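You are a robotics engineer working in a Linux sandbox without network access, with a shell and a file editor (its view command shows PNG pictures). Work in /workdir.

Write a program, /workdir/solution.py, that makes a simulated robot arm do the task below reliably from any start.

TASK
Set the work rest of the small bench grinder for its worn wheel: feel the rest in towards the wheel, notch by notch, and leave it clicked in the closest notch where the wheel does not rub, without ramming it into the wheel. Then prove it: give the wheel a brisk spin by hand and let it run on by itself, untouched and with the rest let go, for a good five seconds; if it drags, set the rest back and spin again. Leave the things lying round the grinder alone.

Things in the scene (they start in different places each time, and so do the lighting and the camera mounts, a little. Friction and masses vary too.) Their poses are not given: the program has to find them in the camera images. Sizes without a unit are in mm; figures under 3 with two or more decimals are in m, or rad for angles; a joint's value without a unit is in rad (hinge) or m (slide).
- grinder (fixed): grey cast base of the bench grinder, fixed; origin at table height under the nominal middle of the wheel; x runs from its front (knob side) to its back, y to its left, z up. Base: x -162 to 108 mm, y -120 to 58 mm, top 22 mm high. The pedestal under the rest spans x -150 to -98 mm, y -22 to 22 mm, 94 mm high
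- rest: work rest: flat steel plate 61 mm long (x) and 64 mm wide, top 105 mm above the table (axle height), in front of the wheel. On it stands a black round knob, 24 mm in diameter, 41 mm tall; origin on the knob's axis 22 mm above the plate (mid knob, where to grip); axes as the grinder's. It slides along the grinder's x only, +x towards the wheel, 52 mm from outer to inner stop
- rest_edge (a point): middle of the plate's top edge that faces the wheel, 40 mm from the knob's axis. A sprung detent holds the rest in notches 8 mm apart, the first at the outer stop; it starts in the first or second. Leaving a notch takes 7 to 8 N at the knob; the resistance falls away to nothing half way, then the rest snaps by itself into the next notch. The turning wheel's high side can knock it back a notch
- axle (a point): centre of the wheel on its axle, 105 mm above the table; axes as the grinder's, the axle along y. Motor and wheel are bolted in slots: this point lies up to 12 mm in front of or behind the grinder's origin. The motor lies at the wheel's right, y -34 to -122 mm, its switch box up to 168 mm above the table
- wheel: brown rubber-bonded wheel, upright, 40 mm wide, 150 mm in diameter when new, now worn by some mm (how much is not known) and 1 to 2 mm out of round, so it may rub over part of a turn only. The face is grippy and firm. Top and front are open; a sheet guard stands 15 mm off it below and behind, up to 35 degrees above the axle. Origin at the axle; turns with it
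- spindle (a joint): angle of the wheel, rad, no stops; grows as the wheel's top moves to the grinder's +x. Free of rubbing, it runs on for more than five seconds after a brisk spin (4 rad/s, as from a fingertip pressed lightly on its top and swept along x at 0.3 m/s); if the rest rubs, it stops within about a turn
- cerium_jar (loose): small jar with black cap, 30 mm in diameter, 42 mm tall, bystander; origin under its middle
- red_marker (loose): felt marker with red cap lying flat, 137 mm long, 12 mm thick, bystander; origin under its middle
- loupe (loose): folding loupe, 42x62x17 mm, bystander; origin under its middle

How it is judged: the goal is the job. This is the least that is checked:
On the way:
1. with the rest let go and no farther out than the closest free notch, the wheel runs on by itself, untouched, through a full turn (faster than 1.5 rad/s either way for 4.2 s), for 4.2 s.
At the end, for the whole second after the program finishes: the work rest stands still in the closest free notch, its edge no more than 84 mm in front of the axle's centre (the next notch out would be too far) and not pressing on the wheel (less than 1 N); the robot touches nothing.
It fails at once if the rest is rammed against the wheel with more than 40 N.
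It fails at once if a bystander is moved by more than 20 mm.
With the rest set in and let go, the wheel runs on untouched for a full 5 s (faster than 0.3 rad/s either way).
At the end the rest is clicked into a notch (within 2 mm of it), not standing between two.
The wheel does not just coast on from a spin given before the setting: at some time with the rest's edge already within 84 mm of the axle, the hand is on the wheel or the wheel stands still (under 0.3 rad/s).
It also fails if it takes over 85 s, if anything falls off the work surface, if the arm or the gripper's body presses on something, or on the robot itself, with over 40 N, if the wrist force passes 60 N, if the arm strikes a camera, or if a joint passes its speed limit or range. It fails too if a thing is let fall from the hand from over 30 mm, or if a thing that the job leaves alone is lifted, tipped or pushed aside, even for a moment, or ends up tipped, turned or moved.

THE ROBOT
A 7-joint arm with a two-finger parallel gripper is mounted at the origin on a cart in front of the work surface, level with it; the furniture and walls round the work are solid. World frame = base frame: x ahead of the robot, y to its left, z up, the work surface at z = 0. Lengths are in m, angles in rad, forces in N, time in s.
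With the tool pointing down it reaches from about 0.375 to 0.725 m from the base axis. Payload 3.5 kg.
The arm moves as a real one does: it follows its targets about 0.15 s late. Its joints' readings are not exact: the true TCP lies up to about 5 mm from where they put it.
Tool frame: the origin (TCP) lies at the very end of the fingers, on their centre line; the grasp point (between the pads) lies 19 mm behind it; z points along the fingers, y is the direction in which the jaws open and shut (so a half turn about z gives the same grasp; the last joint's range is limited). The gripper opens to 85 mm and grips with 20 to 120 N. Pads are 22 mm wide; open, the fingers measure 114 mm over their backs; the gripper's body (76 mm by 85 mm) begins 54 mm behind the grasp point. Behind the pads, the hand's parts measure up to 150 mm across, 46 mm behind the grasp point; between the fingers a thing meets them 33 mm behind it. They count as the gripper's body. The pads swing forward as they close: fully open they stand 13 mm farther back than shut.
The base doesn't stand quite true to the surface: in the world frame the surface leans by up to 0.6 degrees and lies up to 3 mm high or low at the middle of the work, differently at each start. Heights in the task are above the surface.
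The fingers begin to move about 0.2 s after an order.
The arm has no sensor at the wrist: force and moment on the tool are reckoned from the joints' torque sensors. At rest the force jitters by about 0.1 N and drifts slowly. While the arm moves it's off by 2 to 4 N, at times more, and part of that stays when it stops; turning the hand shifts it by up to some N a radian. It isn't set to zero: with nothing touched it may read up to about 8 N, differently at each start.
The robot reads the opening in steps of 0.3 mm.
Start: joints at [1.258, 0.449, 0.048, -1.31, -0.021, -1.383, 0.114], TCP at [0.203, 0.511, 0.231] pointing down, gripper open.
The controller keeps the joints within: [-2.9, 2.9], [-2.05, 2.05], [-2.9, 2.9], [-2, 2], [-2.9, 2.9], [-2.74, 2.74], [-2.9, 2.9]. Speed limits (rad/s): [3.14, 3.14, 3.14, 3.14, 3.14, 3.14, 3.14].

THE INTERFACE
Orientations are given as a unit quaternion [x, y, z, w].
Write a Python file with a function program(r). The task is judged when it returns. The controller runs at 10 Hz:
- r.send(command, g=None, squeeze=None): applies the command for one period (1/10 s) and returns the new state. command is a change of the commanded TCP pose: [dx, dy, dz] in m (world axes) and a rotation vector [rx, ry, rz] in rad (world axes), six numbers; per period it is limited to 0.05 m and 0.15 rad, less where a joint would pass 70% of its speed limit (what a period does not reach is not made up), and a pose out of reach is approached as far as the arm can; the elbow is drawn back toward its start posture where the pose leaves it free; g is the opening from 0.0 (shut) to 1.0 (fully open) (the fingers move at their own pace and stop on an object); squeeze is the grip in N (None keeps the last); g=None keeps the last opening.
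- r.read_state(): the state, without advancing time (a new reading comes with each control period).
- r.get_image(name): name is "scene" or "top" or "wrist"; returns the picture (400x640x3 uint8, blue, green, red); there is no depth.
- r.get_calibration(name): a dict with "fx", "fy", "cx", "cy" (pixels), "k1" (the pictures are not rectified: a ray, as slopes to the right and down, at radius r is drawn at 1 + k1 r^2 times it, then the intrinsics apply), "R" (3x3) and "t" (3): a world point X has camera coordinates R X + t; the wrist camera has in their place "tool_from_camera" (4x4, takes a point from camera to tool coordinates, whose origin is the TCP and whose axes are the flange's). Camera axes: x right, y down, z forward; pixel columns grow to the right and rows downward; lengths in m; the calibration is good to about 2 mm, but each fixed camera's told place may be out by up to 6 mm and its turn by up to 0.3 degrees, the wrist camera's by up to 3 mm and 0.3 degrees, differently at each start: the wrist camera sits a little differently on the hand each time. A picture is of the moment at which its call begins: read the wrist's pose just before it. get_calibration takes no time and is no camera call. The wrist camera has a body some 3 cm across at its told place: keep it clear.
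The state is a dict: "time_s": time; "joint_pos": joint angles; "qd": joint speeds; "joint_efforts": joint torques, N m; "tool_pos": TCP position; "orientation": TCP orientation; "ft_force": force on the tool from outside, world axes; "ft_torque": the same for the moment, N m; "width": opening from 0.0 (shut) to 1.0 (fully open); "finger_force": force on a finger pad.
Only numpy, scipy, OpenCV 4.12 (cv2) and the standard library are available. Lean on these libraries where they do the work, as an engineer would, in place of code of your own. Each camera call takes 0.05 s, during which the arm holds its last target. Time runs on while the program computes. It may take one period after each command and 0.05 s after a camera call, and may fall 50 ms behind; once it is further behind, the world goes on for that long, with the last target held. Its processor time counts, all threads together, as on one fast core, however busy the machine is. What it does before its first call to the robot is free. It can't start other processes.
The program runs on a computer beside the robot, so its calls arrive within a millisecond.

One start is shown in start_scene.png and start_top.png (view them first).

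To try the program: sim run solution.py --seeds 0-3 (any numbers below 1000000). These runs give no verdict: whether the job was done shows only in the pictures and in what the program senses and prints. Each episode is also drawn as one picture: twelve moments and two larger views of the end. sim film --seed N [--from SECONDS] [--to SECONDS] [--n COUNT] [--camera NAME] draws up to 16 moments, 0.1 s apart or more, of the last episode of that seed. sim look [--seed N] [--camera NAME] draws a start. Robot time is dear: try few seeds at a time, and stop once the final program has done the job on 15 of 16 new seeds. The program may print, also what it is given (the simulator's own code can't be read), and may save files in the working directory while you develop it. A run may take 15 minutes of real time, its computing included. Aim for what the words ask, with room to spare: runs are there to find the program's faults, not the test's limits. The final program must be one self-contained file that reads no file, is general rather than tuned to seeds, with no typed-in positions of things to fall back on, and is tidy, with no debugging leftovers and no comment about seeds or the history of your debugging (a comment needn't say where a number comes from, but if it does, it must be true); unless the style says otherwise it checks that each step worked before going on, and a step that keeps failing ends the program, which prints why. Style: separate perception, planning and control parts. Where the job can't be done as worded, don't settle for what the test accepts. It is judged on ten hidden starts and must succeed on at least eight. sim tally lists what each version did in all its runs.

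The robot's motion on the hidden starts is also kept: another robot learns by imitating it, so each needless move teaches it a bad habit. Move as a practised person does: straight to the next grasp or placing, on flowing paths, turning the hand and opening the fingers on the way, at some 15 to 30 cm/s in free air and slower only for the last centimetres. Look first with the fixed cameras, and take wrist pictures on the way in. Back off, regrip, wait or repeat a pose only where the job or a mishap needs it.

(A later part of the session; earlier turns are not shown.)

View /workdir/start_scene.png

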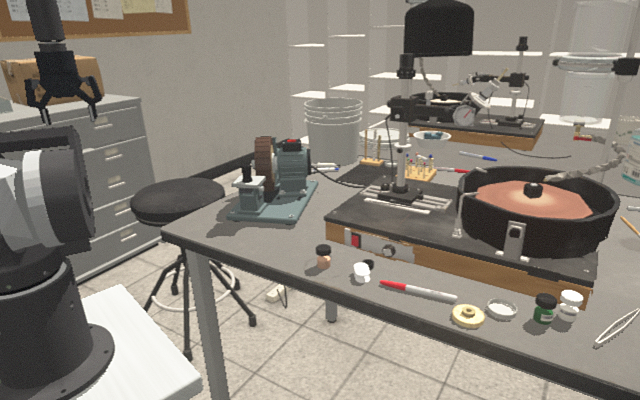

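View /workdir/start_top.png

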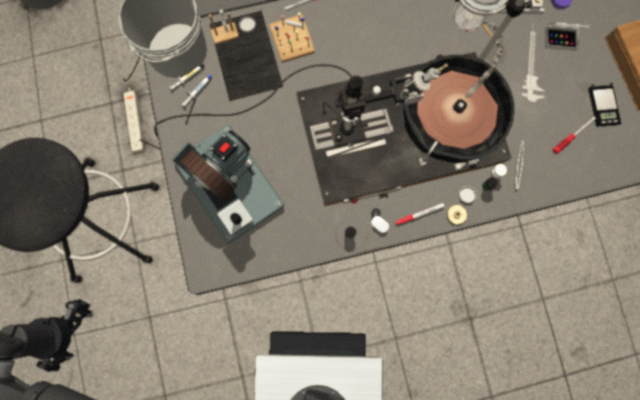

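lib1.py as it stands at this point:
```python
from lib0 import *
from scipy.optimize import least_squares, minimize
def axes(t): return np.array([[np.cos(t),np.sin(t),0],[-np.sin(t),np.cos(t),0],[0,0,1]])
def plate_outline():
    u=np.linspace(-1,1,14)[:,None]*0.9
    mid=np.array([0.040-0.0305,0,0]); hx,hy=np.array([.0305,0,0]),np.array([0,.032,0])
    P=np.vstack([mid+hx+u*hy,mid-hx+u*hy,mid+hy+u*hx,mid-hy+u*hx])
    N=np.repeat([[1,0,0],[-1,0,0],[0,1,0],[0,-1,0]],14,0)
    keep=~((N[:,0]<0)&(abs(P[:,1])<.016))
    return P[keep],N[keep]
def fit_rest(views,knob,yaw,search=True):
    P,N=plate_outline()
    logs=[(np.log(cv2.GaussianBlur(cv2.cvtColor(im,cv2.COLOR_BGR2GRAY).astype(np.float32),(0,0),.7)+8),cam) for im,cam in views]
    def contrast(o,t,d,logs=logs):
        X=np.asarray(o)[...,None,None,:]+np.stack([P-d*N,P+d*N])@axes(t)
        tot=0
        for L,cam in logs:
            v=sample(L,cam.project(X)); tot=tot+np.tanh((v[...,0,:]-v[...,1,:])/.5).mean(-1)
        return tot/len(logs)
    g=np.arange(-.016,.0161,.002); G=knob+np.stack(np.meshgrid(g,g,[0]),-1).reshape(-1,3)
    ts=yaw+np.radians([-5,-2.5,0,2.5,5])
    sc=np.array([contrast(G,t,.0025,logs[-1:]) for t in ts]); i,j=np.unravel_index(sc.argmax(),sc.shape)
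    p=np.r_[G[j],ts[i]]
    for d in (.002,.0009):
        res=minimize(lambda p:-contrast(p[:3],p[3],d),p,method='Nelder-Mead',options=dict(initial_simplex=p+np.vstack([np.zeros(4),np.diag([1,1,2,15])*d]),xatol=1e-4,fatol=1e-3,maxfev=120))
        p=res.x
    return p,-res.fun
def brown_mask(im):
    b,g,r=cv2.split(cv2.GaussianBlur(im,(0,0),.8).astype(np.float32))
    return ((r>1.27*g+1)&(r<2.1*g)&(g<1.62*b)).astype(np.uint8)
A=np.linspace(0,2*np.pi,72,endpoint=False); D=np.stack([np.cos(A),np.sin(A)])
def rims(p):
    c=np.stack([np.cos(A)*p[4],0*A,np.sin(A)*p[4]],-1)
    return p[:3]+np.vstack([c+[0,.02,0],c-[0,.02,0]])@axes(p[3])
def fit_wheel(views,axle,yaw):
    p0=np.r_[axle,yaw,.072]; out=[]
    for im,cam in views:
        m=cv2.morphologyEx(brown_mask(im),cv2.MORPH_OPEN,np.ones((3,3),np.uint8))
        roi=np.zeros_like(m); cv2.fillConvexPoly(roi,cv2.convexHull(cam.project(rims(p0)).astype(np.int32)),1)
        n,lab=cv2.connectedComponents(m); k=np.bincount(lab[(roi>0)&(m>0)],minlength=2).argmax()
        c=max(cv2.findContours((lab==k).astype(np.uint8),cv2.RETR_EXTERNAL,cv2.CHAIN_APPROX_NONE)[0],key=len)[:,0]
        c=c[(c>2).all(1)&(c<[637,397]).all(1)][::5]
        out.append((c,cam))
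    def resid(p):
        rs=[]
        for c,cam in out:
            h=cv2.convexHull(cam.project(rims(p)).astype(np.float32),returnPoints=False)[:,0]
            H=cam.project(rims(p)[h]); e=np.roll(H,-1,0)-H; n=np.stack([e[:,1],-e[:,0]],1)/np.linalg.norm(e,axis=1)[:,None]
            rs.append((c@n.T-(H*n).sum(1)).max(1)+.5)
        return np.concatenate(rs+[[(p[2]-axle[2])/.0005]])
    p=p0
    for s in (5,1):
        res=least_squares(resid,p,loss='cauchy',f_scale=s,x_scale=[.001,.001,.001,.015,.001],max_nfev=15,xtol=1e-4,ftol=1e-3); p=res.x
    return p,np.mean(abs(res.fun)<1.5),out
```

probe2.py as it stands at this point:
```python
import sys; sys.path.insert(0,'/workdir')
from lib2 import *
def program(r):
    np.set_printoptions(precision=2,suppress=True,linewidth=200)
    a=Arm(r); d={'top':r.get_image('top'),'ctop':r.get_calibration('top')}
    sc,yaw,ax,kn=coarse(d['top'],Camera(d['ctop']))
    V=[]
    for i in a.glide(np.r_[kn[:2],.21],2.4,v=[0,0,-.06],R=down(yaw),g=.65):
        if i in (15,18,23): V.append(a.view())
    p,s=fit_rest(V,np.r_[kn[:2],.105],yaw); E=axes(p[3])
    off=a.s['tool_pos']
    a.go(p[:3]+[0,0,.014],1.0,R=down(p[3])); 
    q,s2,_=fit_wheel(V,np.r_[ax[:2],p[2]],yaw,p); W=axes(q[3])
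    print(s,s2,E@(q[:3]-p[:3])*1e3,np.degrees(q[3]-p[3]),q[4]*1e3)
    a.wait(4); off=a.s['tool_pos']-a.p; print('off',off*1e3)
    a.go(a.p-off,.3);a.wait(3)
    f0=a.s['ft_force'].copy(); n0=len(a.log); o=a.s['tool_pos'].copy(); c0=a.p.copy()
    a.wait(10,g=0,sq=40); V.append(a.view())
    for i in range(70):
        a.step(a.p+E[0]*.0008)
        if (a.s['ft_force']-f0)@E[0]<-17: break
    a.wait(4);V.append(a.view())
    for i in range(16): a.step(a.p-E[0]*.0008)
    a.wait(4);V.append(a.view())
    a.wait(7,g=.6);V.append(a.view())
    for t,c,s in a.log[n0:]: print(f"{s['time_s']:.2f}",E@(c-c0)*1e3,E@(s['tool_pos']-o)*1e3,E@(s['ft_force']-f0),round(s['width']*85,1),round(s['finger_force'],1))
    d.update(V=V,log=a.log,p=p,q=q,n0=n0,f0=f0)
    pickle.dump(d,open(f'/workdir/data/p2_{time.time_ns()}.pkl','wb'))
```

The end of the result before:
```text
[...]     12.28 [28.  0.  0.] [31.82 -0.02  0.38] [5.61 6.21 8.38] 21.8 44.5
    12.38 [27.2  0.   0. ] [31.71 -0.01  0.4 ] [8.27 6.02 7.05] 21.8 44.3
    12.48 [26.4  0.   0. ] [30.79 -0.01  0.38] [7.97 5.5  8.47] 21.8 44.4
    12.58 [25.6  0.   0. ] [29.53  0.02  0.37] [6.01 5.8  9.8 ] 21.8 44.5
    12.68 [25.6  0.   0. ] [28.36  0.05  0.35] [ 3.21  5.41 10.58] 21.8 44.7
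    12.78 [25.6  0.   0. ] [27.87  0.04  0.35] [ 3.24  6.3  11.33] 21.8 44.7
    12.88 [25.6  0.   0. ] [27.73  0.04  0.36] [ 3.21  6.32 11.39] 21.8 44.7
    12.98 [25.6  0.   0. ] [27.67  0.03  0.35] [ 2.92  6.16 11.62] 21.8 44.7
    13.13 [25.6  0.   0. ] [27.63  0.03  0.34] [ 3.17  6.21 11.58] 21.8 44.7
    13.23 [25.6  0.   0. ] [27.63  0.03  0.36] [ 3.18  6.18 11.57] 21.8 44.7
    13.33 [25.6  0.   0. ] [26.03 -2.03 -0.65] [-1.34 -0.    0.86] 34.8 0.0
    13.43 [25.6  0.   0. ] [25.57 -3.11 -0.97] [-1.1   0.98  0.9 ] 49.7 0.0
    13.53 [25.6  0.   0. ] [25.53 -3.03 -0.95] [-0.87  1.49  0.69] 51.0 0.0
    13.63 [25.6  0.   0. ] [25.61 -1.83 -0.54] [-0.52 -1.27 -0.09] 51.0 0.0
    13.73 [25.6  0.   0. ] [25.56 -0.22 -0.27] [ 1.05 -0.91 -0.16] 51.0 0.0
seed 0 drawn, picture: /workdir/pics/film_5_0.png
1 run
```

```bash
cd /workdir; cat > solution.py <<'E'
"""Set a bench grinder's work rest by feel, then prove the setting with a spin of the wheel.

Perception turns pictures into poses and wheel speeds, planning turns those into
notches and waypoints, and control moves the arm. Units: m, rad, N, s.
"""
from dataclasses import dataclass, replace

import cv2
import numpy as np
from scipy.interpolate import CubicHermiteSpline
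from scipy.ndimage import map_coordinates
from scipy.optimize import least_squares, minimize
from scipy.spatial.transform import Rotation

# The grinder
AXLE_HEIGHT = 0.105  # also the height of the rest's plate
PLATE_LENGTH, PLATE_WIDTH = 0.061, 0.064
KNOB_TO_EDGE = 0.040
KNOB_DIAMETER = 0.024
NOTCH = 0.008
SLIDE_TRAVEL = 0.052
WHEEL_WIDTH = 0.040
WORN_RADIUS = 0.072  # first guess for the fit
GROOVES = 24  # across the wheel's face, evenly spaced

# The robot
PERIOD = 0.1
FULL_OPENING = 0.085
UP = np.array([0.0, 0.0, 1.0])


class StepFailed(Exception):
    """A step of the job did not work; the message says why."""


def axes(yaw):
    """Rows: the x, y and z axes of an upright frame turned by yaw."""
    return Rotation.from_euler("z", yaw).as_matrix().T


# ------------------------------------------------------------------ perception

@dataclass(frozen=True)
class Rest:
    foot: np.ndarray  # where the knob's axis meets the plate
    yaw: float  # direction of the slide, towards the wheel

    def shifted(self, travel):
        return replace(self, foot=self.foot + travel * axes(self.yaw)[0])


@dataclass(frozen=True)
class Wheel:
    """The wheel has a yaw of its own: the motor need not sit square to the slide."""
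    centre: np.ndarray
    yaw: float
    radius: float

    def face(self, angle, side):
        """Points on the face, by angle from the top towards the back and by offset along the axle."""
        local = np.broadcast_arrays(self.radius * np.sin(angle), side, self.radius * np.cos(angle))
        return self.centre + np.stack(local, -1) @ axes(self.yaw)

    def rims(self):
        angle = np.linspace(0, 2 * np.pi, 72, endpoint=False)[:, None]
        return self.face(angle, np.array([-0.5, 0.5]) * WHEEL_WIDTH).reshape(-1, 3)


class View:
    """A picture together with the pose its camera had."""

    def __init__(self, robot, name):
        state, cal = robot.read_state(), robot.get_calibration(name)
        self.time = state["time_s"]
        self.image = robot.get_image(name)
        self.focal, self.middle = np.array([cal["fx"], cal["fy"]]), np.array([cal["cx"], cal["cy"]])
        self.k1 = cal["k1"]
        if "tool_from_camera" in cal:
            mount = np.asarray(cal["tool_from_camera"])
            hand = Rotation.from_quat(state["orientation"]).as_matrix()
            self.turn, self.eye = hand @ mount[:3, :3], state["tool_pos"] + hand @ mount[:3, 3]
        else:
            self.turn = np.asarray(cal["R"]).T
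            self.eye = -self.turn @ cal["t"]

    def project(self, points):
        local = (points - self.eye) @ self.turn
        slope = local[..., :2] / local[..., 2:]
        return slope * (1 + self.k1 * (slope ** 2).sum(-1, keepdims=True)) * self.focal + self.middle

    def sample(self, layer, points):
        """Values of a layer of this picture where the world points appear."""
        pixel = self.project(points)
        return map_coordinates(layer, [pixel[..., 1], pixel[..., 0]], order=1, mode="nearest")

    def brightness(self):
        grey = cv2.cvtColor(self.image, cv2.COLOR_BGR2GRAY).astype(np.float32)
        return np.log(cv2.GaussianBlur(grey, (0, 0), 0.7) + 8)

    def redness(self):
        """Red against green, which shadows leave unchanged: the wheel is high, the base low."""
        _, green, red = cv2.split(cv2.GaussianBlur(self.image.astype(np.float32), (0, 0), 0.8))
        return (red - green) / (red + green + 6)


def find_grinder(top):
    """Rough rest and wheel from above: a brown bar with a black knob on a bright plate off one end."""
    cell = 0.005
    grid = np.stack(np.meshgrid(np.arange(0.2, 0.9, cell), np.arange(-0.75, 0.75, cell), indexing="ij"), -1)

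    def plan_view(layer, height):
        return top.sample(layer, np.dstack([grid, np.full(grid.shape[:2], height)]))

    def contrast(picture, inner, outer):
        return cv2.filter2D(picture, -1, inner / inner.sum() - outer / outer.sum())

    x, y = np.mgrid[-15:16, -15:16] * cell
    redness = top.redness()
    brown = np.clip(plan_view(redness, AXLE_HEIGHT + 0.05) - np.median(redness), 0, 0.12) / 0.12
    yaws = np.radians(np.arange(0, 180, 5))
    bars = []
    for yaw in yaws:
        along, across = abs(x * np.cos(yaw) + y * np.sin(yaw)), abs(y * np.cos(yaw) - x * np.sin(yaw))
        bars.append(contrast(brown, (along < 0.06) & (across < 0.018),
                             (along < 0.06) & (across > 0.026) & (across < 0.04)))
    bar, bar_yaw = np.max(bars, 0), yaws[np.argmax(bars, 0)]
    radius = np.hypot(x, y)
    knob = contrast(plan_view(top.brightness(), AXLE_HEIGHT + 0.02), abs(radius - 0.022) < 0.004, radius < 0.009)

    found = []
    for peak in map(tuple, np.argwhere((bar > 0.35) & (bar == cv2.dilate(bar, np.ones((9, 9)))))):
        to_wheel = grid[peak] - grid
        distance, along = np.linalg.norm(to_wheel, axis=-1), to_wheel @ axes(bar_yaw[peak])[0, :2]
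        fitting = knob * ((distance > 0.1) & (distance < 0.19) & (abs(along) > 0.9 * distance))
        spot = np.unravel_index(fitting.argmax(), fitting.shape)
        rest = Rest(np.r_[grid[spot], AXLE_HEIGHT], np.arctan2(*to_wheel[spot][::-1]))
        wheel = Wheel(np.r_[grid[peak], AXLE_HEIGHT], bar_yaw[peak] - np.pi * (along[spot] < 0), WORN_RADIUS)
        found.append((bar[peak] * fitting[spot], rest, wheel))
    score, rest, wheel = max(found, key=lambda entry: entry[0], default=(0, None, None))
    if score < 0.3:
        raise StepFailed("the grinder is not to be seen in the top picture")
    return rest, wheel


class PlateMatcher:
    """Scores poses of the rest by how well its plate's outline lies on edges in the views."""

    def __init__(self, views):
        self.layers = [(view, 2 * view.brightness() + 10 * view.redness()) for view in views]
        normals = np.repeat([[1, 0, 0], [-1, 0, 0], [0, 1, 0], [0, -1, 0]], 14, 0)
        along = np.tile(np.linspace(-0.9, 0.9, 14), 4)[:, None] * np.cross(UP, normals)
        points = (normals + along) * [PLATE_LENGTH / 2, PLATE_WIDTH / 2, 0] + [KNOB_TO_EDGE - PLATE_LENGTH / 2, 0, 0]
        behind_knob = (normals[:, 0] < 0) & (abs(points[:, 1]) < 0.016)
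        self.points, self.normals = points[~behind_knob], normals[~behind_knob]

    def score(self, foot, yaw, reach):
        """Mean step from reach outside the outline to reach inside it, for one foot or many."""
        pairs = np.stack([self.points - reach * self.normals, self.points + reach * self.normals])
        pairs = foot[..., None, None, :] + pairs @ axes(yaw)
        steps = [-np.diff(view.sample(layer, pairs), axis=-2) for view, layer in self.layers]
        return np.tanh(np.concatenate(steps, -1)).mean((-2, -1))


def search_rest(view, rough):
    """The rest's pose to a few mm, from a grid round a rough pose."""
    matcher = PlateMatcher([view])
    span = np.arange(-0.018, 0.019, 0.003)
    feet = rough.foot + np.stack(np.meshgrid(span, span, [0]), -1).reshape(-1, 3)
    yaws = rough.yaw + np.radians(np.arange(-9, 10, 3))
    scores = np.array([matcher.score(feet, yaw, 0.003) for yaw in yaws])
    best_yaw, best_foot = np.unravel_index(scores.argmax(), scores.shape)
    return Rest(feet[best_foot], yaws[best_yaw])


def fit_rest(views, near):
    """The rest's pose to about a mm, from wrist views and a pose near it."""
    matcher = PlateMatcher(views)
    pose = np.r_[near.foot, near.yaw]
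    for reach in (0.002, 0.001):
        simplex = pose + np.vstack([np.zeros(4), np.diag([1, 1, 2, 15]) * reach])
        fit = minimize(lambda p: -matcher.score(p[:3], p[3], reach), pose, method="Nelder-Mead",
                       options=dict(initial_simplex=simplex, xatol=1e-4, fatol=1e-3, maxfev=90))
        pose = fit.x
    if -fit.fun < 0.35:
        raise StepFailed("the rest's plate is not to be made out in the wrist pictures")
    return Rest(pose[:3], pose[3])


def see_travel(view, rest):
    """How far along its slide the rest now stands from the given pose."""
    travel = np.arange(-2 * NOTCH, SLIDE_TRAVEL, 0.0005)
    scores = PlateMatcher([view]).score(rest.foot + travel[:, None] * axes(rest.yaw)[0], rest.yaw, 0.0015)
    return travel[scores.argmax()]


def wheel_outline(view, rough, rest):
    """Pixels on the border of the brown patch that lies where the wheel is expected."""
    redness = view.redness()
    steel = np.median(view.sample(redness, rest.foot + np.linspace([0.03, -0.02, 0], [0.03, 0.02, 0]) @ axes(rest.yaw)))
    brown = cv2.morphologyEx(np.uint8(redness > steel + 0.07), cv2.MORPH_OPEN, np.ones((3, 3)))
    expected = cv2.fillConvexPoly(np.zeros_like(brown), cv2.convexHull(np.int32(view.project(rough.rims()))), 1)
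    labels = cv2.connectedComponents(brown)[1]
    overlap = labels[(brown & expected) > 0]
    if overlap.size == 0:
        return np.empty((0, 2))
    patch = np.uint8(labels == np.bincount(overlap).argmax())
    border = max(cv2.findContours(patch, cv2.RETR_EXTERNAL, cv2.CHAIN_APPROX_NONE)[0], key=len)[::5, 0]
    return border[((border > 2) & (border < np.array(patch.shape[::-1]) - 3)).all(1)]


def fit_wheel(views, rough, rest):
    """The cylinder, its axle level with the plate, whose silhouettes match the brown patches."""
    outlines = [wheel_outline(view, rough, rest) for view in views]
    if sum(map(len, outlines)) < 50:
        raise StepFailed("the wheel is not to be seen in the wrist pictures")

    def wheel_of(p):
        return Wheel(np.r_[p[:2], rest.foot[2]], p[2], p[3])

    def distances(p):
        rims, result = wheel_of(p).rims(), []
        for view, outline in zip(views, outlines):
            pixels = view.project(rims)
            hull = pixels[cv2.convexHull(np.float32(pixels), returnPoints=False)[:, 0]]
            sides = np.roll(hull, -1, 0) - hull
            normals = sides[:, ::-1] * [1, -1] / np.linalg.norm(sides, axis=1, keepdims=True)
            result.append((outline @ normals.T - (hull * normals).sum(1)).max(1))
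        return np.concatenate(result)

    p = np.r_[rough.centre[:2], rough.yaw, rough.radius]
    for tolerance in (5, 1):
        fit = least_squares(distances, p, loss="cauchy", f_scale=tolerance, x_scale=[1e-3, 1e-3, 0.015, 1e-3],
                            max_nfev=15, xtol=1e-4, ftol=1e-3)
        p = fit.x
    if np.mean(abs(fit.fun) < 2) < 0.4 or not 0.06 < p[3] < 0.08:
        raise StepFailed("the brown patch in the wrist pictures does not fit a wheel")
    return wheel_of(p)


def groove_phase(view, wheel):
    """Phase of the grooves on the upper front of the face; it grows as the top moves to the front."""
    angle = np.linspace(-0.9, 0.15, 160)
    stripes = view.sample(view.brightness(), wheel.face(angle[:, None], np.linspace(-0.012, 0.012, 9)))
    profile = np.median(stripes, 1)[:, None]
    grooves = cv2.morphologyEx(profile, cv2.MORPH_BLACKHAT, np.ones((15, 1)))[:, 0]
    return np.angle((grooves * np.hanning(len(angle))) @ np.exp(-1j * GROOVES * angle))


# -------------------------------------------------------------------- planning

def pointing_down(yaw):
    """The hand upright, its jaws opening across the direction yaw."""
    return Rotation.from_euler("xz", [np.pi, yaw])


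def grip_point(rest):
    return rest.foot + 0.014 * UP


def gap_to_wheel(rest, wheel):
    return ((wheel.rims() - rest.foot) @ axes(rest.yaw)[0]).min() - KNOB_TO_EDGE


def last_notch_before(contact):
    return int(np.floor((contact - 0.0003) / NOTCH))


# --------------------------------------------------------------------- control

class Arm:
    """Keeps the commanded pose and moves it along smooth paths."""

    def __init__(self, robot):
        self.robot = robot
        self.state = robot.read_state()
        self.target = np.array(self.state["tool_pos"])
        self.turn = Rotation.from_quat(self.state["orientation"])
        self.velocity = np.zeros(3)
        self.idle_force = np.zeros(3)

    @property
    def position(self):
        return self.state["tool_pos"]

    @property
    def force(self):
        return self.state["ft_force"] - self.idle_force

    def zero_force(self):
        self.idle_force = np.array(self.state["ft_force"])

    def step(self, move=np.zeros(3), turn=None, opening=None, squeeze=None):
        turn = self.turn if turn is None else turn
        share = None if opening is None else opening / FULL_OPENING
        self.state = self.robot.send(np.r_[move, (turn * self.turn.inv()).as_rotvec()], share, squeeze)
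        self.target, self.turn, self.velocity = self.target + move, turn, move / PERIOD

    def path(self, goal, duration, end_velocity=np.zeros(3), turn=None):
        """The poses, one a period, that lead on from the present motion to the goal."""
        shares = np.linspace(0, 1, round(duration / PERIOD) + 1)[1:]
        curve = CubicHermiteSpline([0, 1], [self.target, goal], np.array([self.velocity, end_velocity]) * duration)
        swing = np.zeros(3) if turn is None else (turn * self.turn.inv()).as_rotvec()
        return [(curve(u), Rotation.from_rotvec(swing * u * u * (3 - 2 * u)) * self.turn) for u in shares]

    def follow(self, path, opening=None):
        for point, turn in path:
            self.step(point - self.target, turn, opening)

    def look(self):
        return View(self.robot, "wrist")


KNOB_OPENING = 0.055
GRIP_FORCE = 40
FEEL_SPEED = 0.009
CONTACT_FORCE = 13  # well above what leaving a notch takes
GIVE = 4e-5  # m a period by which the hand yields to 1 N


def approach_knob(arm, rough):
    """Fly to the knob, taking wrist pictures on the way; returns the rest's pose and the pictures."""
    path = arm.path(rough.foot + 0.105 * UP, 2.3, -0.08 * UP, pointing_down(rough.yaw))
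    views = []
    for stretch in (path[:15], path[15:18], path[18:21]):
        arm.follow(stretch, KNOB_OPENING)
        views.append(arm.look())
    arm.follow(path[21:22])
    near = search_rest(views[1], rough)
    arm.follow(path[22:])
    rest = fit_rest(views, near)
    return rest, views


def lower_to_knob(arm, rest):
    arm.follow(arm.path(grip_point(rest), 1.0, turn=pointing_down(rest.yaw)), KNOB_OPENING)


def close_on_knob(arm):
    arm.step(opening=0, squeeze=GRIP_FORCE)
    arm.step()
    arm.step()
    arm.zero_force()
    start = arm.position
    for _ in range(10):
        arm.step()
        if arm.state["finger_force"] > GRIP_FORCE / 2:
            break
    if abs(arm.state["width"] * FULL_OPENING - KNOB_DIAMETER) > 0.005:
        raise StepFailed("the fingers did not close on the knob")
    return start


def slide(arm, direction, speed):
    """One period of moving the held knob along the slide while yielding across it."""
    across = arm.force - (arm.force @ direction) * direction
    arm.step(speed * PERIOD * direction + GIVE * across)


def feel_for_wheel(arm, direction, start):
    """Click the rest inwards until it meets more than a detent; returns the travel there."""
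    for _ in range(round(1.5 * SLIDE_TRAVEL / FEEL_SPEED / PERIOD)):
        slide(arm, direction, FEEL_SPEED)
        if -arm.force @ direction > CONTACT_FORCE:
            return (arm.position - start) @ direction
    raise StepFailed("the rest met neither the wheel nor its stop")


def draw_back(arm, direction, start, travel):
    """Pull the held rest back into the notch at the given travel and take the load off it."""
    for _ in range(40):
        if (arm.position - start) @ direction < travel + 0.0025:
            break
        slide(arm, direction, -1.5 * FEEL_SPEED)
    for _ in range(15):
        arm.step(GIVE * 1.5 * arm.force)
        if np.linalg.norm(arm.force) < 4:
            break
    if abs((arm.position - start) @ direction - travel) > 0.002:
        raise StepFailed("the rest did not click into its notch")


def let_go(arm):
    for _ in range(10):
        arm.step(opening=KNOB_OPENING)
        if arm.state["width"] * FULL_OPENING > KNOB_DIAMETER + 0.006:
            return
    raise StepFailed("the fingers did not open")


def spin_wheel(arm, wheel):
    forward = axes(wheel.yaw)[0]
    above = wheel.centre + (wheel.radius + 0.008) * UP + 0.012 * forward
    rise = arm.target.copy()
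    rise[2] = above[2] + 0.004
    arm.follow(arm.path(rise + 0.02 * forward, 0.6, 0.15 * forward + 0.1 * UP))
    arm.follow(arm.path(above, 0.9, -0.012 * UP, pointing_down(wheel.yaw)), 0)
    for _ in range(2):
        arm.step(-0.001 * UP)
    arm.zero_force()
    for _ in range(20):
        arm.step(-0.001 * UP)
        if arm.force[2] > 4:
            break
    else:
        raise StepFailed("the fingertips did not meet the wheel")
    for ahead, up in ((0.03, 0), (0.04, 0), (0.03, 0.012), (0.01, 0.012), (0.003, 0.004)):
        arm.step(-ahead * forward + up * UP)


def program(r):
    arm = Arm(r)
    rest, wheel = find_grinder(View(r, "top"))
    rest, views = approach_knob(arm, rest)
    lower_to_knob(arm, rest)
    wheel = fit_wheel(views, wheel, rest)
    start = close_on_knob(arm)
    direction = axes(rest.yaw)[0]
    contact = feel_for_wheel(arm, direction, start)
    notch = last_notch_before(contact)
    print("gap", gap_to_wheel(rest, wheel), "contact", contact, "notch", notch)
    draw_back(arm, direction, start, notch * NOTCH)
    let_go(arm)
    spin_wheel(arm, wheel)
    for _ in range(35):
        arm.step()
        arm.look()
        arm.look()
    return arm, rest, wheel
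E
cat > dev.py <<'E'
import sys,pickle,time,numpy as np
sys.path.insert(0,'/workdir')
import solution as S
class Rec:
    def __init__(s,r): s.r=r;s.log=[];s.ims=[];s.cal={n:r.get_calibration(n) for n in('top','scene','wrist')}
    def send(s,c,g=None,squeeze=None):
        st=s.r.send(c,g,squeeze);s.log.append((np.array(c),g,st,[f.f_code.co_name for f in (sys._getframe(2),sys._getframe(3))]));return st
    def read_state(s): return s.r.read_state()
    def get_calibration(s,n): return s.r.get_calibration(n)
    def get_image(s,n):
        st=s.r.read_state();im=s.r.get_image(n);s.ims.append((n,st,im));return im
def program(r):
    R=Rec(r);d={}
    try:
        arm,rest,wheel=S.program(R); d.update(rest=vars(rest),wheel=vars(wheel),n=len(R.ims))
        E=S.axes(wheel.yaw)
        for off in ([-.05,.09,.11],[-.02,0,.13],[-.05,-.06,.12]):
            arm.follow(arm.path(wheel.centre+np.array(off)@E,.8),.085);arm.step();arm.step();arm.step();arm.look()
    finally:
        d.update(log=R.log,ims=R.ims,cal=R.cal)
        name=f"r_{abs(R.cal['top']['t'][0])*1e6:.0f}";print(name)
        pickle.dump(d,open(f'/workdir/data/{name}.pkl','wb'))
E
cat > an.py <<'E'
import pickle,glob,numpy as np,cv2,time,sys,os
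import solution as S
np.set_printoptions(precision=2,suppress=True,linewidth=200)
class Fake:
    def __init__(s,cal,st,im): s.a=cal,st,im
    def read_state(s): return s.a[1]
    def get_calibration(s,n): return s.a[0]
    def get_image(s,n): return s.a[2]
def load(n):
    d=pickle.load(open(n if '/' in n else f'data/{n}.pkl','rb'))
    d['V']=[S.View(Fake(d['cal'][n],st,im),n) for n,st,im in d['ims']]
    return d
def table(d,t0,t1):
    w=S.Wheel(**d['wheel']);E=S.axes(w.yaw);c=np.zeros(3)
    for cm,g,s,tag in d['log']:
        if t0<=s['time_s']<=t1: print(f"{s['time_s']:.2f}",E@cm[:3]*1e3,E@(s['tool_pos']-w.centre)*1e3,E@s['ft_force'],round(s['width']*85,1),tag)
E
python3 -c "
from an import *
for f in glob.glob('data/s_*'):
    d=pickle.load(open(f,'rb'));t=time.time();print(S.find_grinder(S.View(Fake(d['ctop'],d['s'],d['top']),'top')),time.time()-t)
"
```

```text
(Rest(foot=array([0.48, 0.18, 0.1 ]), yaw=np.float64(0.2782996590051112)), Wheel(centre=array([0.62, 0.22, 0.1 ]), yaw=np.float64(0.5235987755982988), radius=0.072)) 1.1981987953186035
(Rest(foot=array([0.48, 0.14, 0.1 ]), yaw=np.float64(0.6287962864154332)), Wheel(centre=array([0.59, 0.22, 0.1 ]), yaw=np.float64(0.8726646259971648), radius=0.072)) 1.07212495803833
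```

```bash
cd /workdir; python3 - <<'E'
s=open('solution.py').read()
s=s.replace("return cv2.filter2D(picture, -1, inner / inner.sum() - outer / outer.sum())","return cv2.filter2D(picture, -1, np.float32(inner / inner.sum() - outer / outer.sum()))")
s=s.replace("np.arange(0, 180, 5)","np.arange(0, 180, 7.5)")
open('solution.py','w').write(s)
E
OPENBLAS_NUM_THREADS=1 python3 -c "
from an import *
import cProfile
cv2.setNumThreads(1)
for f in glob.glob('data/s_*'):
    d=pickle.load(open(f,'rb'));v=S.View(Fake(d['ctop'],d['s'],d['top']),'top');t=time.time();print(S.find_grinder(v),time.time()-t)
cProfile.run('S.find_grinder(v)',sort='tottime')
" | head -22; sim run dev.py --seeds 1
```

```text
(Rest(foot=array([0.48, 0.18, 0.1 ]), yaw=np.float64(0.2782996590051112)), Wheel(centre=array([0.62, 0.22, 0.1 ]), yaw=np.float64(0.5235987755982988), radius=0.072)) 0.6579248905181885
(Rest(foot=array([0.48, 0.14, 0.1 ]), yaw=np.float64(0.6287962864154332)), Wheel(centre=array([0.59, 0.22, 0.1 ]), yaw=np.float64(0.9162978572970231), radius=0.072)) 0.6389341354370117
         1079 function calls in 0.638 seconds

   Ordered by: internal time

   ncalls  tottime  percall  cumtime  percall filename:lineno(function)
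       25    0.551    0.022    0.551    0.022 {filter2D}
       64    0.019    0.000    0.019    0.000 {method 'reduce' of 'numpy.ufunc' objects}
        1    0.014    0.014    0.636    0.636 solution.py:106(find_grinder)
        2    0.010    0.005    0.013    0.006 solution.py:86(project)
        2    0.008    0.004    0.008    0.004 {built-in method scipy.ndimage._nd_image.geometric_transform}
       10    0.007    0.001    0.007    0.001 {method 'argmax' of 'numpy.ndarray' objects}
        2    0.006    0.003    0.006    0.003 {GaussianBlur}
        1    0.004    0.004    0.004    0.004 {split}
        1    0.002    0.002    0.002    0.002 {method 'partition' of 'numpy.ndarray' objects}
        2    0.002    0.001    0.002    0.001 {method 'astype' of 'numpy.ndarray' objects}
        2    0.002    0.001    0.002    0.001 _shape_base_impl.py:676(dstack)
        9    0.002    0.000    0.013    0.001 _linalg.py:2623(norm)
       25    0.001    0.000    0.553    0.022 solution.py:114(contrast)
        1    0.001    0.001    0.012    0.012 solution.py:100(redness)
        1    0.001    0.001    0.637    0.637 <string>:1(<module>)
seed 1: ran (23.27 s, 0.32 s of it while the program computed)
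  peaks (forces smoothed over 0.04 s; joint_speed as a share of its limit): {'wrist_N': 22.2, 'joint_speed': 0.4}
  printed:
    gap 0.0277248557390165 contact 0.024125869411475917 notch 2
    r_26996
seed 1 drawn, picture: /workdir/pics/film_6_1.png
1 run
Exception ignored on flushing sys.stdout:
BrokenPipeError: [Errno 32] Broken pipe
```

```bash
cd /workdir; cat > an2.py <<'E'
from an import *
d=load(sys.argv[1]);w=S.Wheel(**d['wheel']);rest=S.Rest(**d['rest']);V=d['V'];n=d['n']
E=S.axes(rest.yaw)
print(E@(w.centre-rest.foot)*1e3,np.degrees(w.yaw-rest.yaw),w.radius*1e3)
table(d,2.5,13)
ph=np.array([S.groove_phase(v,w) for v in V[4:n]]);t=np.array([v.time for v in V[4:n]])
print(np.c_[t[::2],(np.diff(ph)[::2]%(2*np.pi))/24/np.diff(t)[::2]].T)
w2=S.fit_wheel(V[n:],w,rest);print(E@(w2.centre-rest.foot)*1e3,np.degrees(w2.yaw-rest.yaw),w2.radius*1e3,S.gap_to_wheel(rest,w2))
print([S.see_travel(v,rest)*1e3 for v in V[n-1:]])
cv2.imwrite('a.png',np.vstack([np.hstack([V[k].image for k in r]) for r in [(8,9),(n-1,n),(n+1,n+2)]]))
E
python3 an2.py r_26996
```

View /workdir/a.png

```text
[138.3   -6.43   0.  ] 8.49374213349267 68.36906590700015
2.57 [ -2.1  -11.54  -5.29] [-134.89   60.42  128.42] [-2.31 -1.75 -1.03] 55.0 ['follow', 'approach_knob']
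2.72 [-1.32 -7.25 -6.32] [-137.74   42.84  122.31] [-1.97  0.15 -1.41] 55.0 ['follow', 'approach_knob']
2.82 [-0.46 -2.52 -7.42] [-136.95   37.05  117.75] [-2.45 -0.47 -1.09] 55.0 ['follow', 'approach_knob']
2.92 [-0.32 -2.27 -8.56] [-135.87   32.25  111.11] [-3.69 -0.87 -1.49] 55.0 ['follow', 'lower_to_knob']
3.02 [ -0.08  -1.8  -10.4 ] [-136.07   30.57  102.32] [-2.24 -1.25  0.9 ] 55.0 ['follow', 'lower_to_knob']
3.12 [  0.11  -1.38 -11.59] [-136.32   29.22   92.19] [-1.61 -1.17 -0.74] 55.0 ['follow', 'lower_to_knob']
3.22 [  0.25  -1.02 -12.14] [-136.48   27.84   80.94] [-2.07 -0.84 -0.02] 55.0 ['follow', 'lower_to_knob']
3.32 [  0.35  -0.72 -12.05] [-136.42   26.75   69.04] [-2.96 -0.14  0.26] 55.0 ['follow', 'lower_to_knob']
3.42 [  0.39  -0.46 -11.3 ] [-136.25   25.92   57.02] [-1.79 -0.51 -0.55] 55.0 ['follow', 'lower_to_knob']
3.52 [ 0.39 -0.27 -9.92] [-135.97   25.32   45.55] [-0.63 -0.48 -1.18] 55.0 ['follow', 'lower_to_knob']
3.62 [ 0.34 -0.12 -7.88] [-135.68   24.91   35.26] [-2.62 -1.78 -1.57] 55.0 ['follow', 'lower_to_knob']
3.72 [ 0.24 -0.03 -5.2 ] [-135.39   24.7    26.79] [-2.22 -0.54 -1.73] 55.0 ['follow', 'lower_to_knob']
3.82 [ 0.09  0.   -1.88] [-135.16   24.63   20.75] [-1.53  0.49 -2.25] 55.0 ['follow', 'lower_to_knob']
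3.92 [0. 0. 0.] [-134.99   24.57   17.63] [-2.4 -0.6 -0.1] 55.0 ['close_on_knob', 'program']
4.02 [0. 0. 0.] [-134.86   24.55   16.61] [-2.58 -0.29  0.02] 55.0 ['close_on_knob', 'program']
4.12 [0. 0. 0.] [-134.83   24.74   15.97] [-2.05 -0.46 -1.04] 41.7 ['close_on_knob', 'program']
4.22 [0. 0. 0.] [-134.75   25.12   15.43] [-2.78 -0.54 -1.43] 26.8 ['close_on_knob', 'program']
4.32 [0. 0. 0.] [-134.79   24.8    15.49] [-2.49 -0.15  2.34] 21.8 ['close_on_knob', 'program']
4.42 [ 0.89 -0.12  0.14] [-134.79   24.79   15.53] [-3.02 -0.16  0.15] 21.8 ['slide', 'feel_for_wheel']
4.52 [ 0.89 -0.13  0.05] [-134.79   24.8    15.54] [-3.34 -0.59 -0.05] 21.8 ['slide', 'feel_for_wheel']
4.62 [ 0.89 -0.15  0.04] [-134.8    24.81   15.51] [-3.58 -0.47  2.51] 21.8 ['slide', 'feel_for_wheel']
4.72 [ 0.89 -0.14  0.14] [-134.7    24.76   15.55] [-6.4   1.91 -0.14] 21.8 ['slide', 'feel_for_wheel']
4.82 [ 0.9  -0.07  0.04] [-134.57   24.73   15.62] [-8.88  3.17 -3.97] 21.8 ['slide', 'feel_for_wheel']
4.92 [ 0.91 -0.03 -0.12] [-134.32   24.72   15.68] [-10.46   1.94  -7.58] 21.8 ['slide', 'feel_for_wheel']
5.02 [ 0.9  -0.09 -0.26] [-133.33   24.56   15.71] [ -8.44  -0.39 -10.25] 21.8 ['slide', 'feel_for_wheel']
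5.12 [ 0.88 -0.17 -0.37] [-131.92   24.33   15.72] [ -5.75  -0.8  -11.08] 21.8 ['slide', 'feel_for_wheel']
5.22 [ 0.88 -0.17 -0.4 ] [-129.77   23.98   15.73] [ -2.14  -1.95 -12.79] 21.8 ['slide', 'feel_for_wheel']
5.32 [ 0.88 -0.19 -0.47] [-126.81   23.48   15.7 ] [ -2.79  -2.65 -11.61] 21.8 ['slide', 'feel_for_wheel']
5.42 [ 0.88 -0.22 -0.42] [-126.72   23.47   15.62] [-6.63  0.32 -4.28] 21.8 ['slide', 'feel_for_wheel']
5.52 [ 0.89 -0.13 -0.13] [-126.45   23.39   15.54] [-10.19   2.96   1.83] 21.8 ['slide', 'feel_for_wheel']
5.62 [ 0.9  -0.05  0.11] [-125.08   23.17   15.57] [-8.32  2.34 -0.38] 21.8 ['slide', 'feel_for_wheel']
5.72 [ 0.9  -0.06  0.03] [-123.69   22.95   15.58] [-6.35  0.87 -1.88] 21.8 ['slide', 'feel_for_wheel']
5.82 [ 0.89 -0.11 -0.03] [-122.23   22.72   15.55] [-4.3  -0.94 -1.57] 21.8 ['slide', 'feel_for_wheel']
5.92 [ 0.89 -0.17 -0.02] [-120.49   22.45   15.53] [-2.55  0.34  0.19] 21.8 ['slide', 'feel_for_wheel']
6.02 [ 0.89 -0.1   0.05] [-118.95   22.2    15.51] [-3.52 -0.72  1.36] 21.8 ['slide', 'feel_for_wheel']
6.12 [ 0.89 -0.15  0.1 ] [-118.99   22.2    15.48] [-3.43 -0.69  2.97] 21.8 ['slide', 'feel_for_wheel']
6.22 [ 0.89 -0.15  0.16] [-118.98   22.2    15.47] [-4.44  0.13  4.66] 21.8 ['slide', 'feel_for_wheel']
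6.32 [ 0.89 -0.12  0.23] [-118.89   22.2    15.44] [-7.2   2.34  6.31] 21.8 ['slide', 'feel_for_wheel']
6.42 [ 0.9  -0.05  0.29] [-118.81   22.16   15.44] [-9.51  3.61  6.87] 21.8 ['slide', 'feel_for_wheel']
6.52 [ 0.91 -0.02  0.32] [-118.73   22.14   15.44] [-10.96   3.94   6.83] 21.8 ['slide', 'feel_for_wheel']
6.62 [ 0.91 -0.01  0.31] [-117.87   22.03   15.49] [-8.51  2.4   3.4 ] 21.8 ['slide', 'feel_for_wheel']
6.72 [ 0.9  -0.06  0.18] [-116.68   21.84   15.53] [-6.77  0.92  0.32] 21.8 ['slide', 'feel_for_wheel']
6.82 [ 0.89 -0.11  0.05] [-115.18   21.6    15.57] [-3.83 -1.33 -3.87] 21.8 ['slide', 'feel_for_wheel']
6.92 [ 0.88 -0.18 -0.11] [-113.49   21.35   15.6 ] [-2.54 -2.77 -6.93] 21.8 ['slide', 'feel_for_wheel']
7.02 [ 0.88 -0.23 -0.24] [-111.14   20.93   15.61] [-1.33 -3.79 -6.75] 21.8 ['slide', 'feel_for_wheel']
7.12 [ 0.87 -0.26 -0.23] [-111.14   20.95   15.6 ] [-3.1  -4.28 -6.92] 21.8 ['slide', 'feel_for_wheel']
7.22 [ 0.87 -0.29 -0.24] [-111.17   20.98   15.59] [-3.83 -4.71 -6.7 ] 21.8 ['slide', 'feel_for_wheel']
7.32 [ 0.86 -0.31 -0.23] [-111.08   20.97   15.56] [-8.97 -1.98 -1.7 ] 21.8 ['slide', 'feel_for_wheel']
7.42 [ 0.88 -0.23 -0.03] [-111.02   20.92   15.51] [-13.22   0.46   2.44] 21.8 ['slide', 'feel_for_wheel']
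7.52 [ 0.89 -0.16  0.14] [-111.01   20.9    15.47] [-16.02   3.45   5.07] 21.8 ['slide', 'feel_for_wheel']
7.62 [-1.32  0.27  0.24] [-110.99   20.9    15.48] [-17.21   4.58   5.43] 21.8 ['slide', 'draw_back']
7.72 [-1.32  0.31  0.26] [-110.98   20.89   15.45] [-17.82   5.33   7.4 ] 21.8 ['slide', 'draw_back']
7.82 [-1.32  0.33  0.34] [-111.05   20.93   15.5 ] [-13.29   1.36   3.68] 21.8 ['slide', 'draw_back']
7.92 [-1.33  0.2   0.19] [-111.11   20.95   15.54] [-9.28 -1.13 -0.77] 21.8 ['slide', 'draw_back']
8.02 [-1.35  0.13  0.01] [-111.16   20.98   15.59] [-4.46 -4.06 -4.07] 21.8 ['slide', 'draw_back']
8.12 [-1.36  0.04 -0.12] [-111.14   20.93   15.62] [-3.14 -2.84 -5.29] 21.8 ['slide', 'draw_back']
8.22 [-1.35  0.1  -0.17] [-111.34   20.96   15.71] [  4.78  -5.95 -12.37] 21.8 ['slide', 'draw_back']
8.32 [-1.36  0.02 -0.45] [-112.86   21.21   15.67] [ 1.27 -5.4  -9.36] 21.8 ['slide', 'draw_back']
8.42 [-1.36  0.03 -0.33] [-114.72   21.53   15.62] [-0.65 -2.75 -5.94] 21.8 ['slide', 'draw_back']
8.52 [-1.35  0.12 -0.2 ] [-117.36   21.95   15.59] [-3.16 -2.52 -2.81] 21.8 ['slide', 'draw_back']
8.62 [-0.07 -0.12 -0.11] [-119.03   22.18   15.58] [-2.17 -0.26 -1.72] 21.8 ['draw_back', 'program']
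8.72 [0. 0. 0.] [-119.     22.18   15.58] [-2.54 -0.98 -0.44] 21.8 ['let_go', 'program']
8.82 [0. 0. 0.] [-118.99   22.18   15.57] [-2.55 -1.27  0.76] 21.8 ['let_go', 'program']
8.92 [0. 0. 0.] [-119.3    22.3    15.36] [-3.   -0.35  0.15] 34.8 ['let_go', 'program']
9.02 [-0.6   0.    3.62] [-119.22   22.47   15.46] [-3.   -0.79 -0.68] 49.7 ['follow', 'spin_wheel']
9.12 [-0.88 -0.    9.47] [-120.     22.17   17.5 ] [-3.76 -1.61 -0.7 ] 55.0 ['follow', 'spin_wheel']
9.22 [ 0.23 -0.   13.23] [-122.67   22.75   24.67] [-2.52 -0.45 -1.03] 55.0 ['follow', 'spin_wheel']
9.32 [ 2.73  0.   14.89] [-122.01   22.17   36.68] [-2.28 -0.46 -0.25] 55.0 ['follow', 'spin_wheel']
9.42 [ 6.62  0.   14.47] [-119.7    21.9    50.69] [-3.11 -1.32 -1.57] 55.0 ['follow', 'spin_wheel']
9.52 [11.9   0.   11.95] [-114.26   21.55   64.98] [-2.31 -0.23 -0.29] 55.0 ['follow', 'spin_wheel']
9.62 [13.27 -0.82  9.43] [-104.58   20.72   79.45] [-2.41 -0.67  0.2 ] 55.0 ['follow', 'spin_wheel']
9.72 [15.37 -2.19  4.95] [-92.08  20.18  90.14] [-3.24  0.39  0.17] 55.0 ['follow', 'spin_wheel']
9.82 [16.49 -3.17  1.33] [-77.15  19.34  96.85] [-2.46 -0.31 -0.53] 41.7 ['follow', 'spin_wheel']
9.92 [16.63 -3.76 -1.43] [-61.38  16.61  99.84] [-2.8  -0.89 -0.52] 26.8 ['follow', 'spin_wheel']
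10.02 [15.79 -3.95 -3.32] [-45.08  13.22  99.7 ] [-2.43 -0.5  -0.13] 12.0 ['follow', 'spin_wheel']
10.12 [13.98 -3.76 -4.35] [-29.22   9.47  97.32] [-2.07 -0.27 -0.42] 0.3 ['follow', 'spin_wheel']
10.22 [11.2  -3.17 -4.52] [-14.65   5.71  93.5 ] [-3.07 -1.94 -1.86] 0.0 ['follow', 'spin_wheel']
10.32 [ 7.43 -2.19 -3.82] [-1.55  2.   89.14] [-2.48 -0.67 -0.17] 0.0 ['follow', 'spin_wheel']
10.42 [ 2.7  -0.82 -2.27] [ 7.12 -0.48 85.06] [-1.73 -1.35 -0.67] 0.0 ['follow', 'spin_wheel']
10.52 [ 0.  0. -1.] [11.35 -1.77 81.6 ] [-0.74 -1.03 -0.4 ] 0.0 ['spin_wheel', 'program']
10.62 [ 0.  0. -1.] [12.6  -2.19 79.42] [-1.47 -1.79 -1.44] 0.0 ['spin_wheel', 'program']
10.72 [ 0.  0. -1.] [12.6  -2.18 78.05] [-2.25 -1.8  -1.01] 0.0 ['spin_wheel', 'program']
10.82 [ 0.  0. -1.] [13.06 -2.41 77.28] [-1.6  -2.16 -0.63] 0.0 ['spin_wheel', 'program']
10.92 [ 0.  0. -1.] [13.64 -2.62 76.49] [-1.21 -1.92 -0.95] 0.0 ['spin_wheel', 'program']
11.02 [ 0.  0. -1.] [13.48 -2.54 75.24] [-0.61 -1.29  4.81] -0.0 ['spin_wheel', 'program']
11.12 [-30.  -0.   0.] [12.85 -2.55 75.  ] [ 5.85 -0.32 20.91] 0.0 ['spin_wheel', 'program']
11.22 [-40.   0.   0.] [-6.98 -4.19 74.73] [-0.75 -2.47 12.51] 0.0 ['spin_wheel', 'program']
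11.32 [-30.  -0.  12.] [-42.11  -2.11  72.07] [-0.41 -0.72 -1.75] 0.0 ['spin_wheel', 'program']
11.42 [-10.   0.  12.] [-74.19  -3.4   80.12] [-3.18 -1.88 -1.77] 0.0 ['spin_wheel', 'program']
11.52 [-3.  0.  4.] [-92.19  -5.93  90.89] [-2.86 -1.9  -0.35] 0.0 ['spin_wheel', 'program']
11.62 [0. 0. 0.] [-97.41  -3.4   96.91] [-3.02 -1.13 -1.39] 0.0 ['program', 'program']
11.82 [0. 0. 0.] [-99.55  -1.77  99.62] [-3.27 -1.35 -1.66] 0.0 ['program', 'program']
12.02 [0. 0. 0.] [-100.19   -2.37  100.29] [-2.98 -2.43 -1.38] 0.0 ['program', 'program']
12.22 [0. 0. 0.] [-100.03   -2.03  100.58] [-2.7  -2.18 -1.19] 0.0 ['program', 'program']
12.42 [0. 0. 0.] [-99.82  -1.67 100.66] [-3.2  -2.06 -0.42] 0.0 ['program', 'program']
12.62 [0. 0. 0.] [-99.79  -1.62 100.67] [-2.79 -1.6   0.22] 0.0 ['program', 'program']
12.82 [0. 0. 0.] [-99.92  -1.78 100.7 ] [-2.9  -1.34  0.24] 0.0 ['program', 'program']
[[11.62 11.82 12.02 12.22 12.42 12.62 12.82 13.02 13.22 13.42 13.62 13.82 14.02 14.22 14.42 14.62 14.82 15.02 15.22 15.42 15.62 15.82 16.02 16.22 16.42 16.62 16.82 17.02 17.22 17.42 17.62 17.82
  18.02 18.22 18.42]
 [ 5.16  5.15  5.19  5.12  5.03  4.86  4.69  4.6   4.55  4.56  4.54  4.48  4.37  4.22  4.09  3.99  3.89  3.87  3.83  3.82  3.76  3.69  3.57  3.45  3.33  3.25  3.15  3.12  3.1   3.07  3.03  2.94
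   2.89  2.8   2.71]]
[139.91  -1.41   0.  ] 13.018493814052736 72.71480907281807 0.024563087161737475
[np.float64(15.500000000000028), np.float64(15.000000000000027), np.float64(14.000000000000027), np.float64(13.500000000000027)]
```

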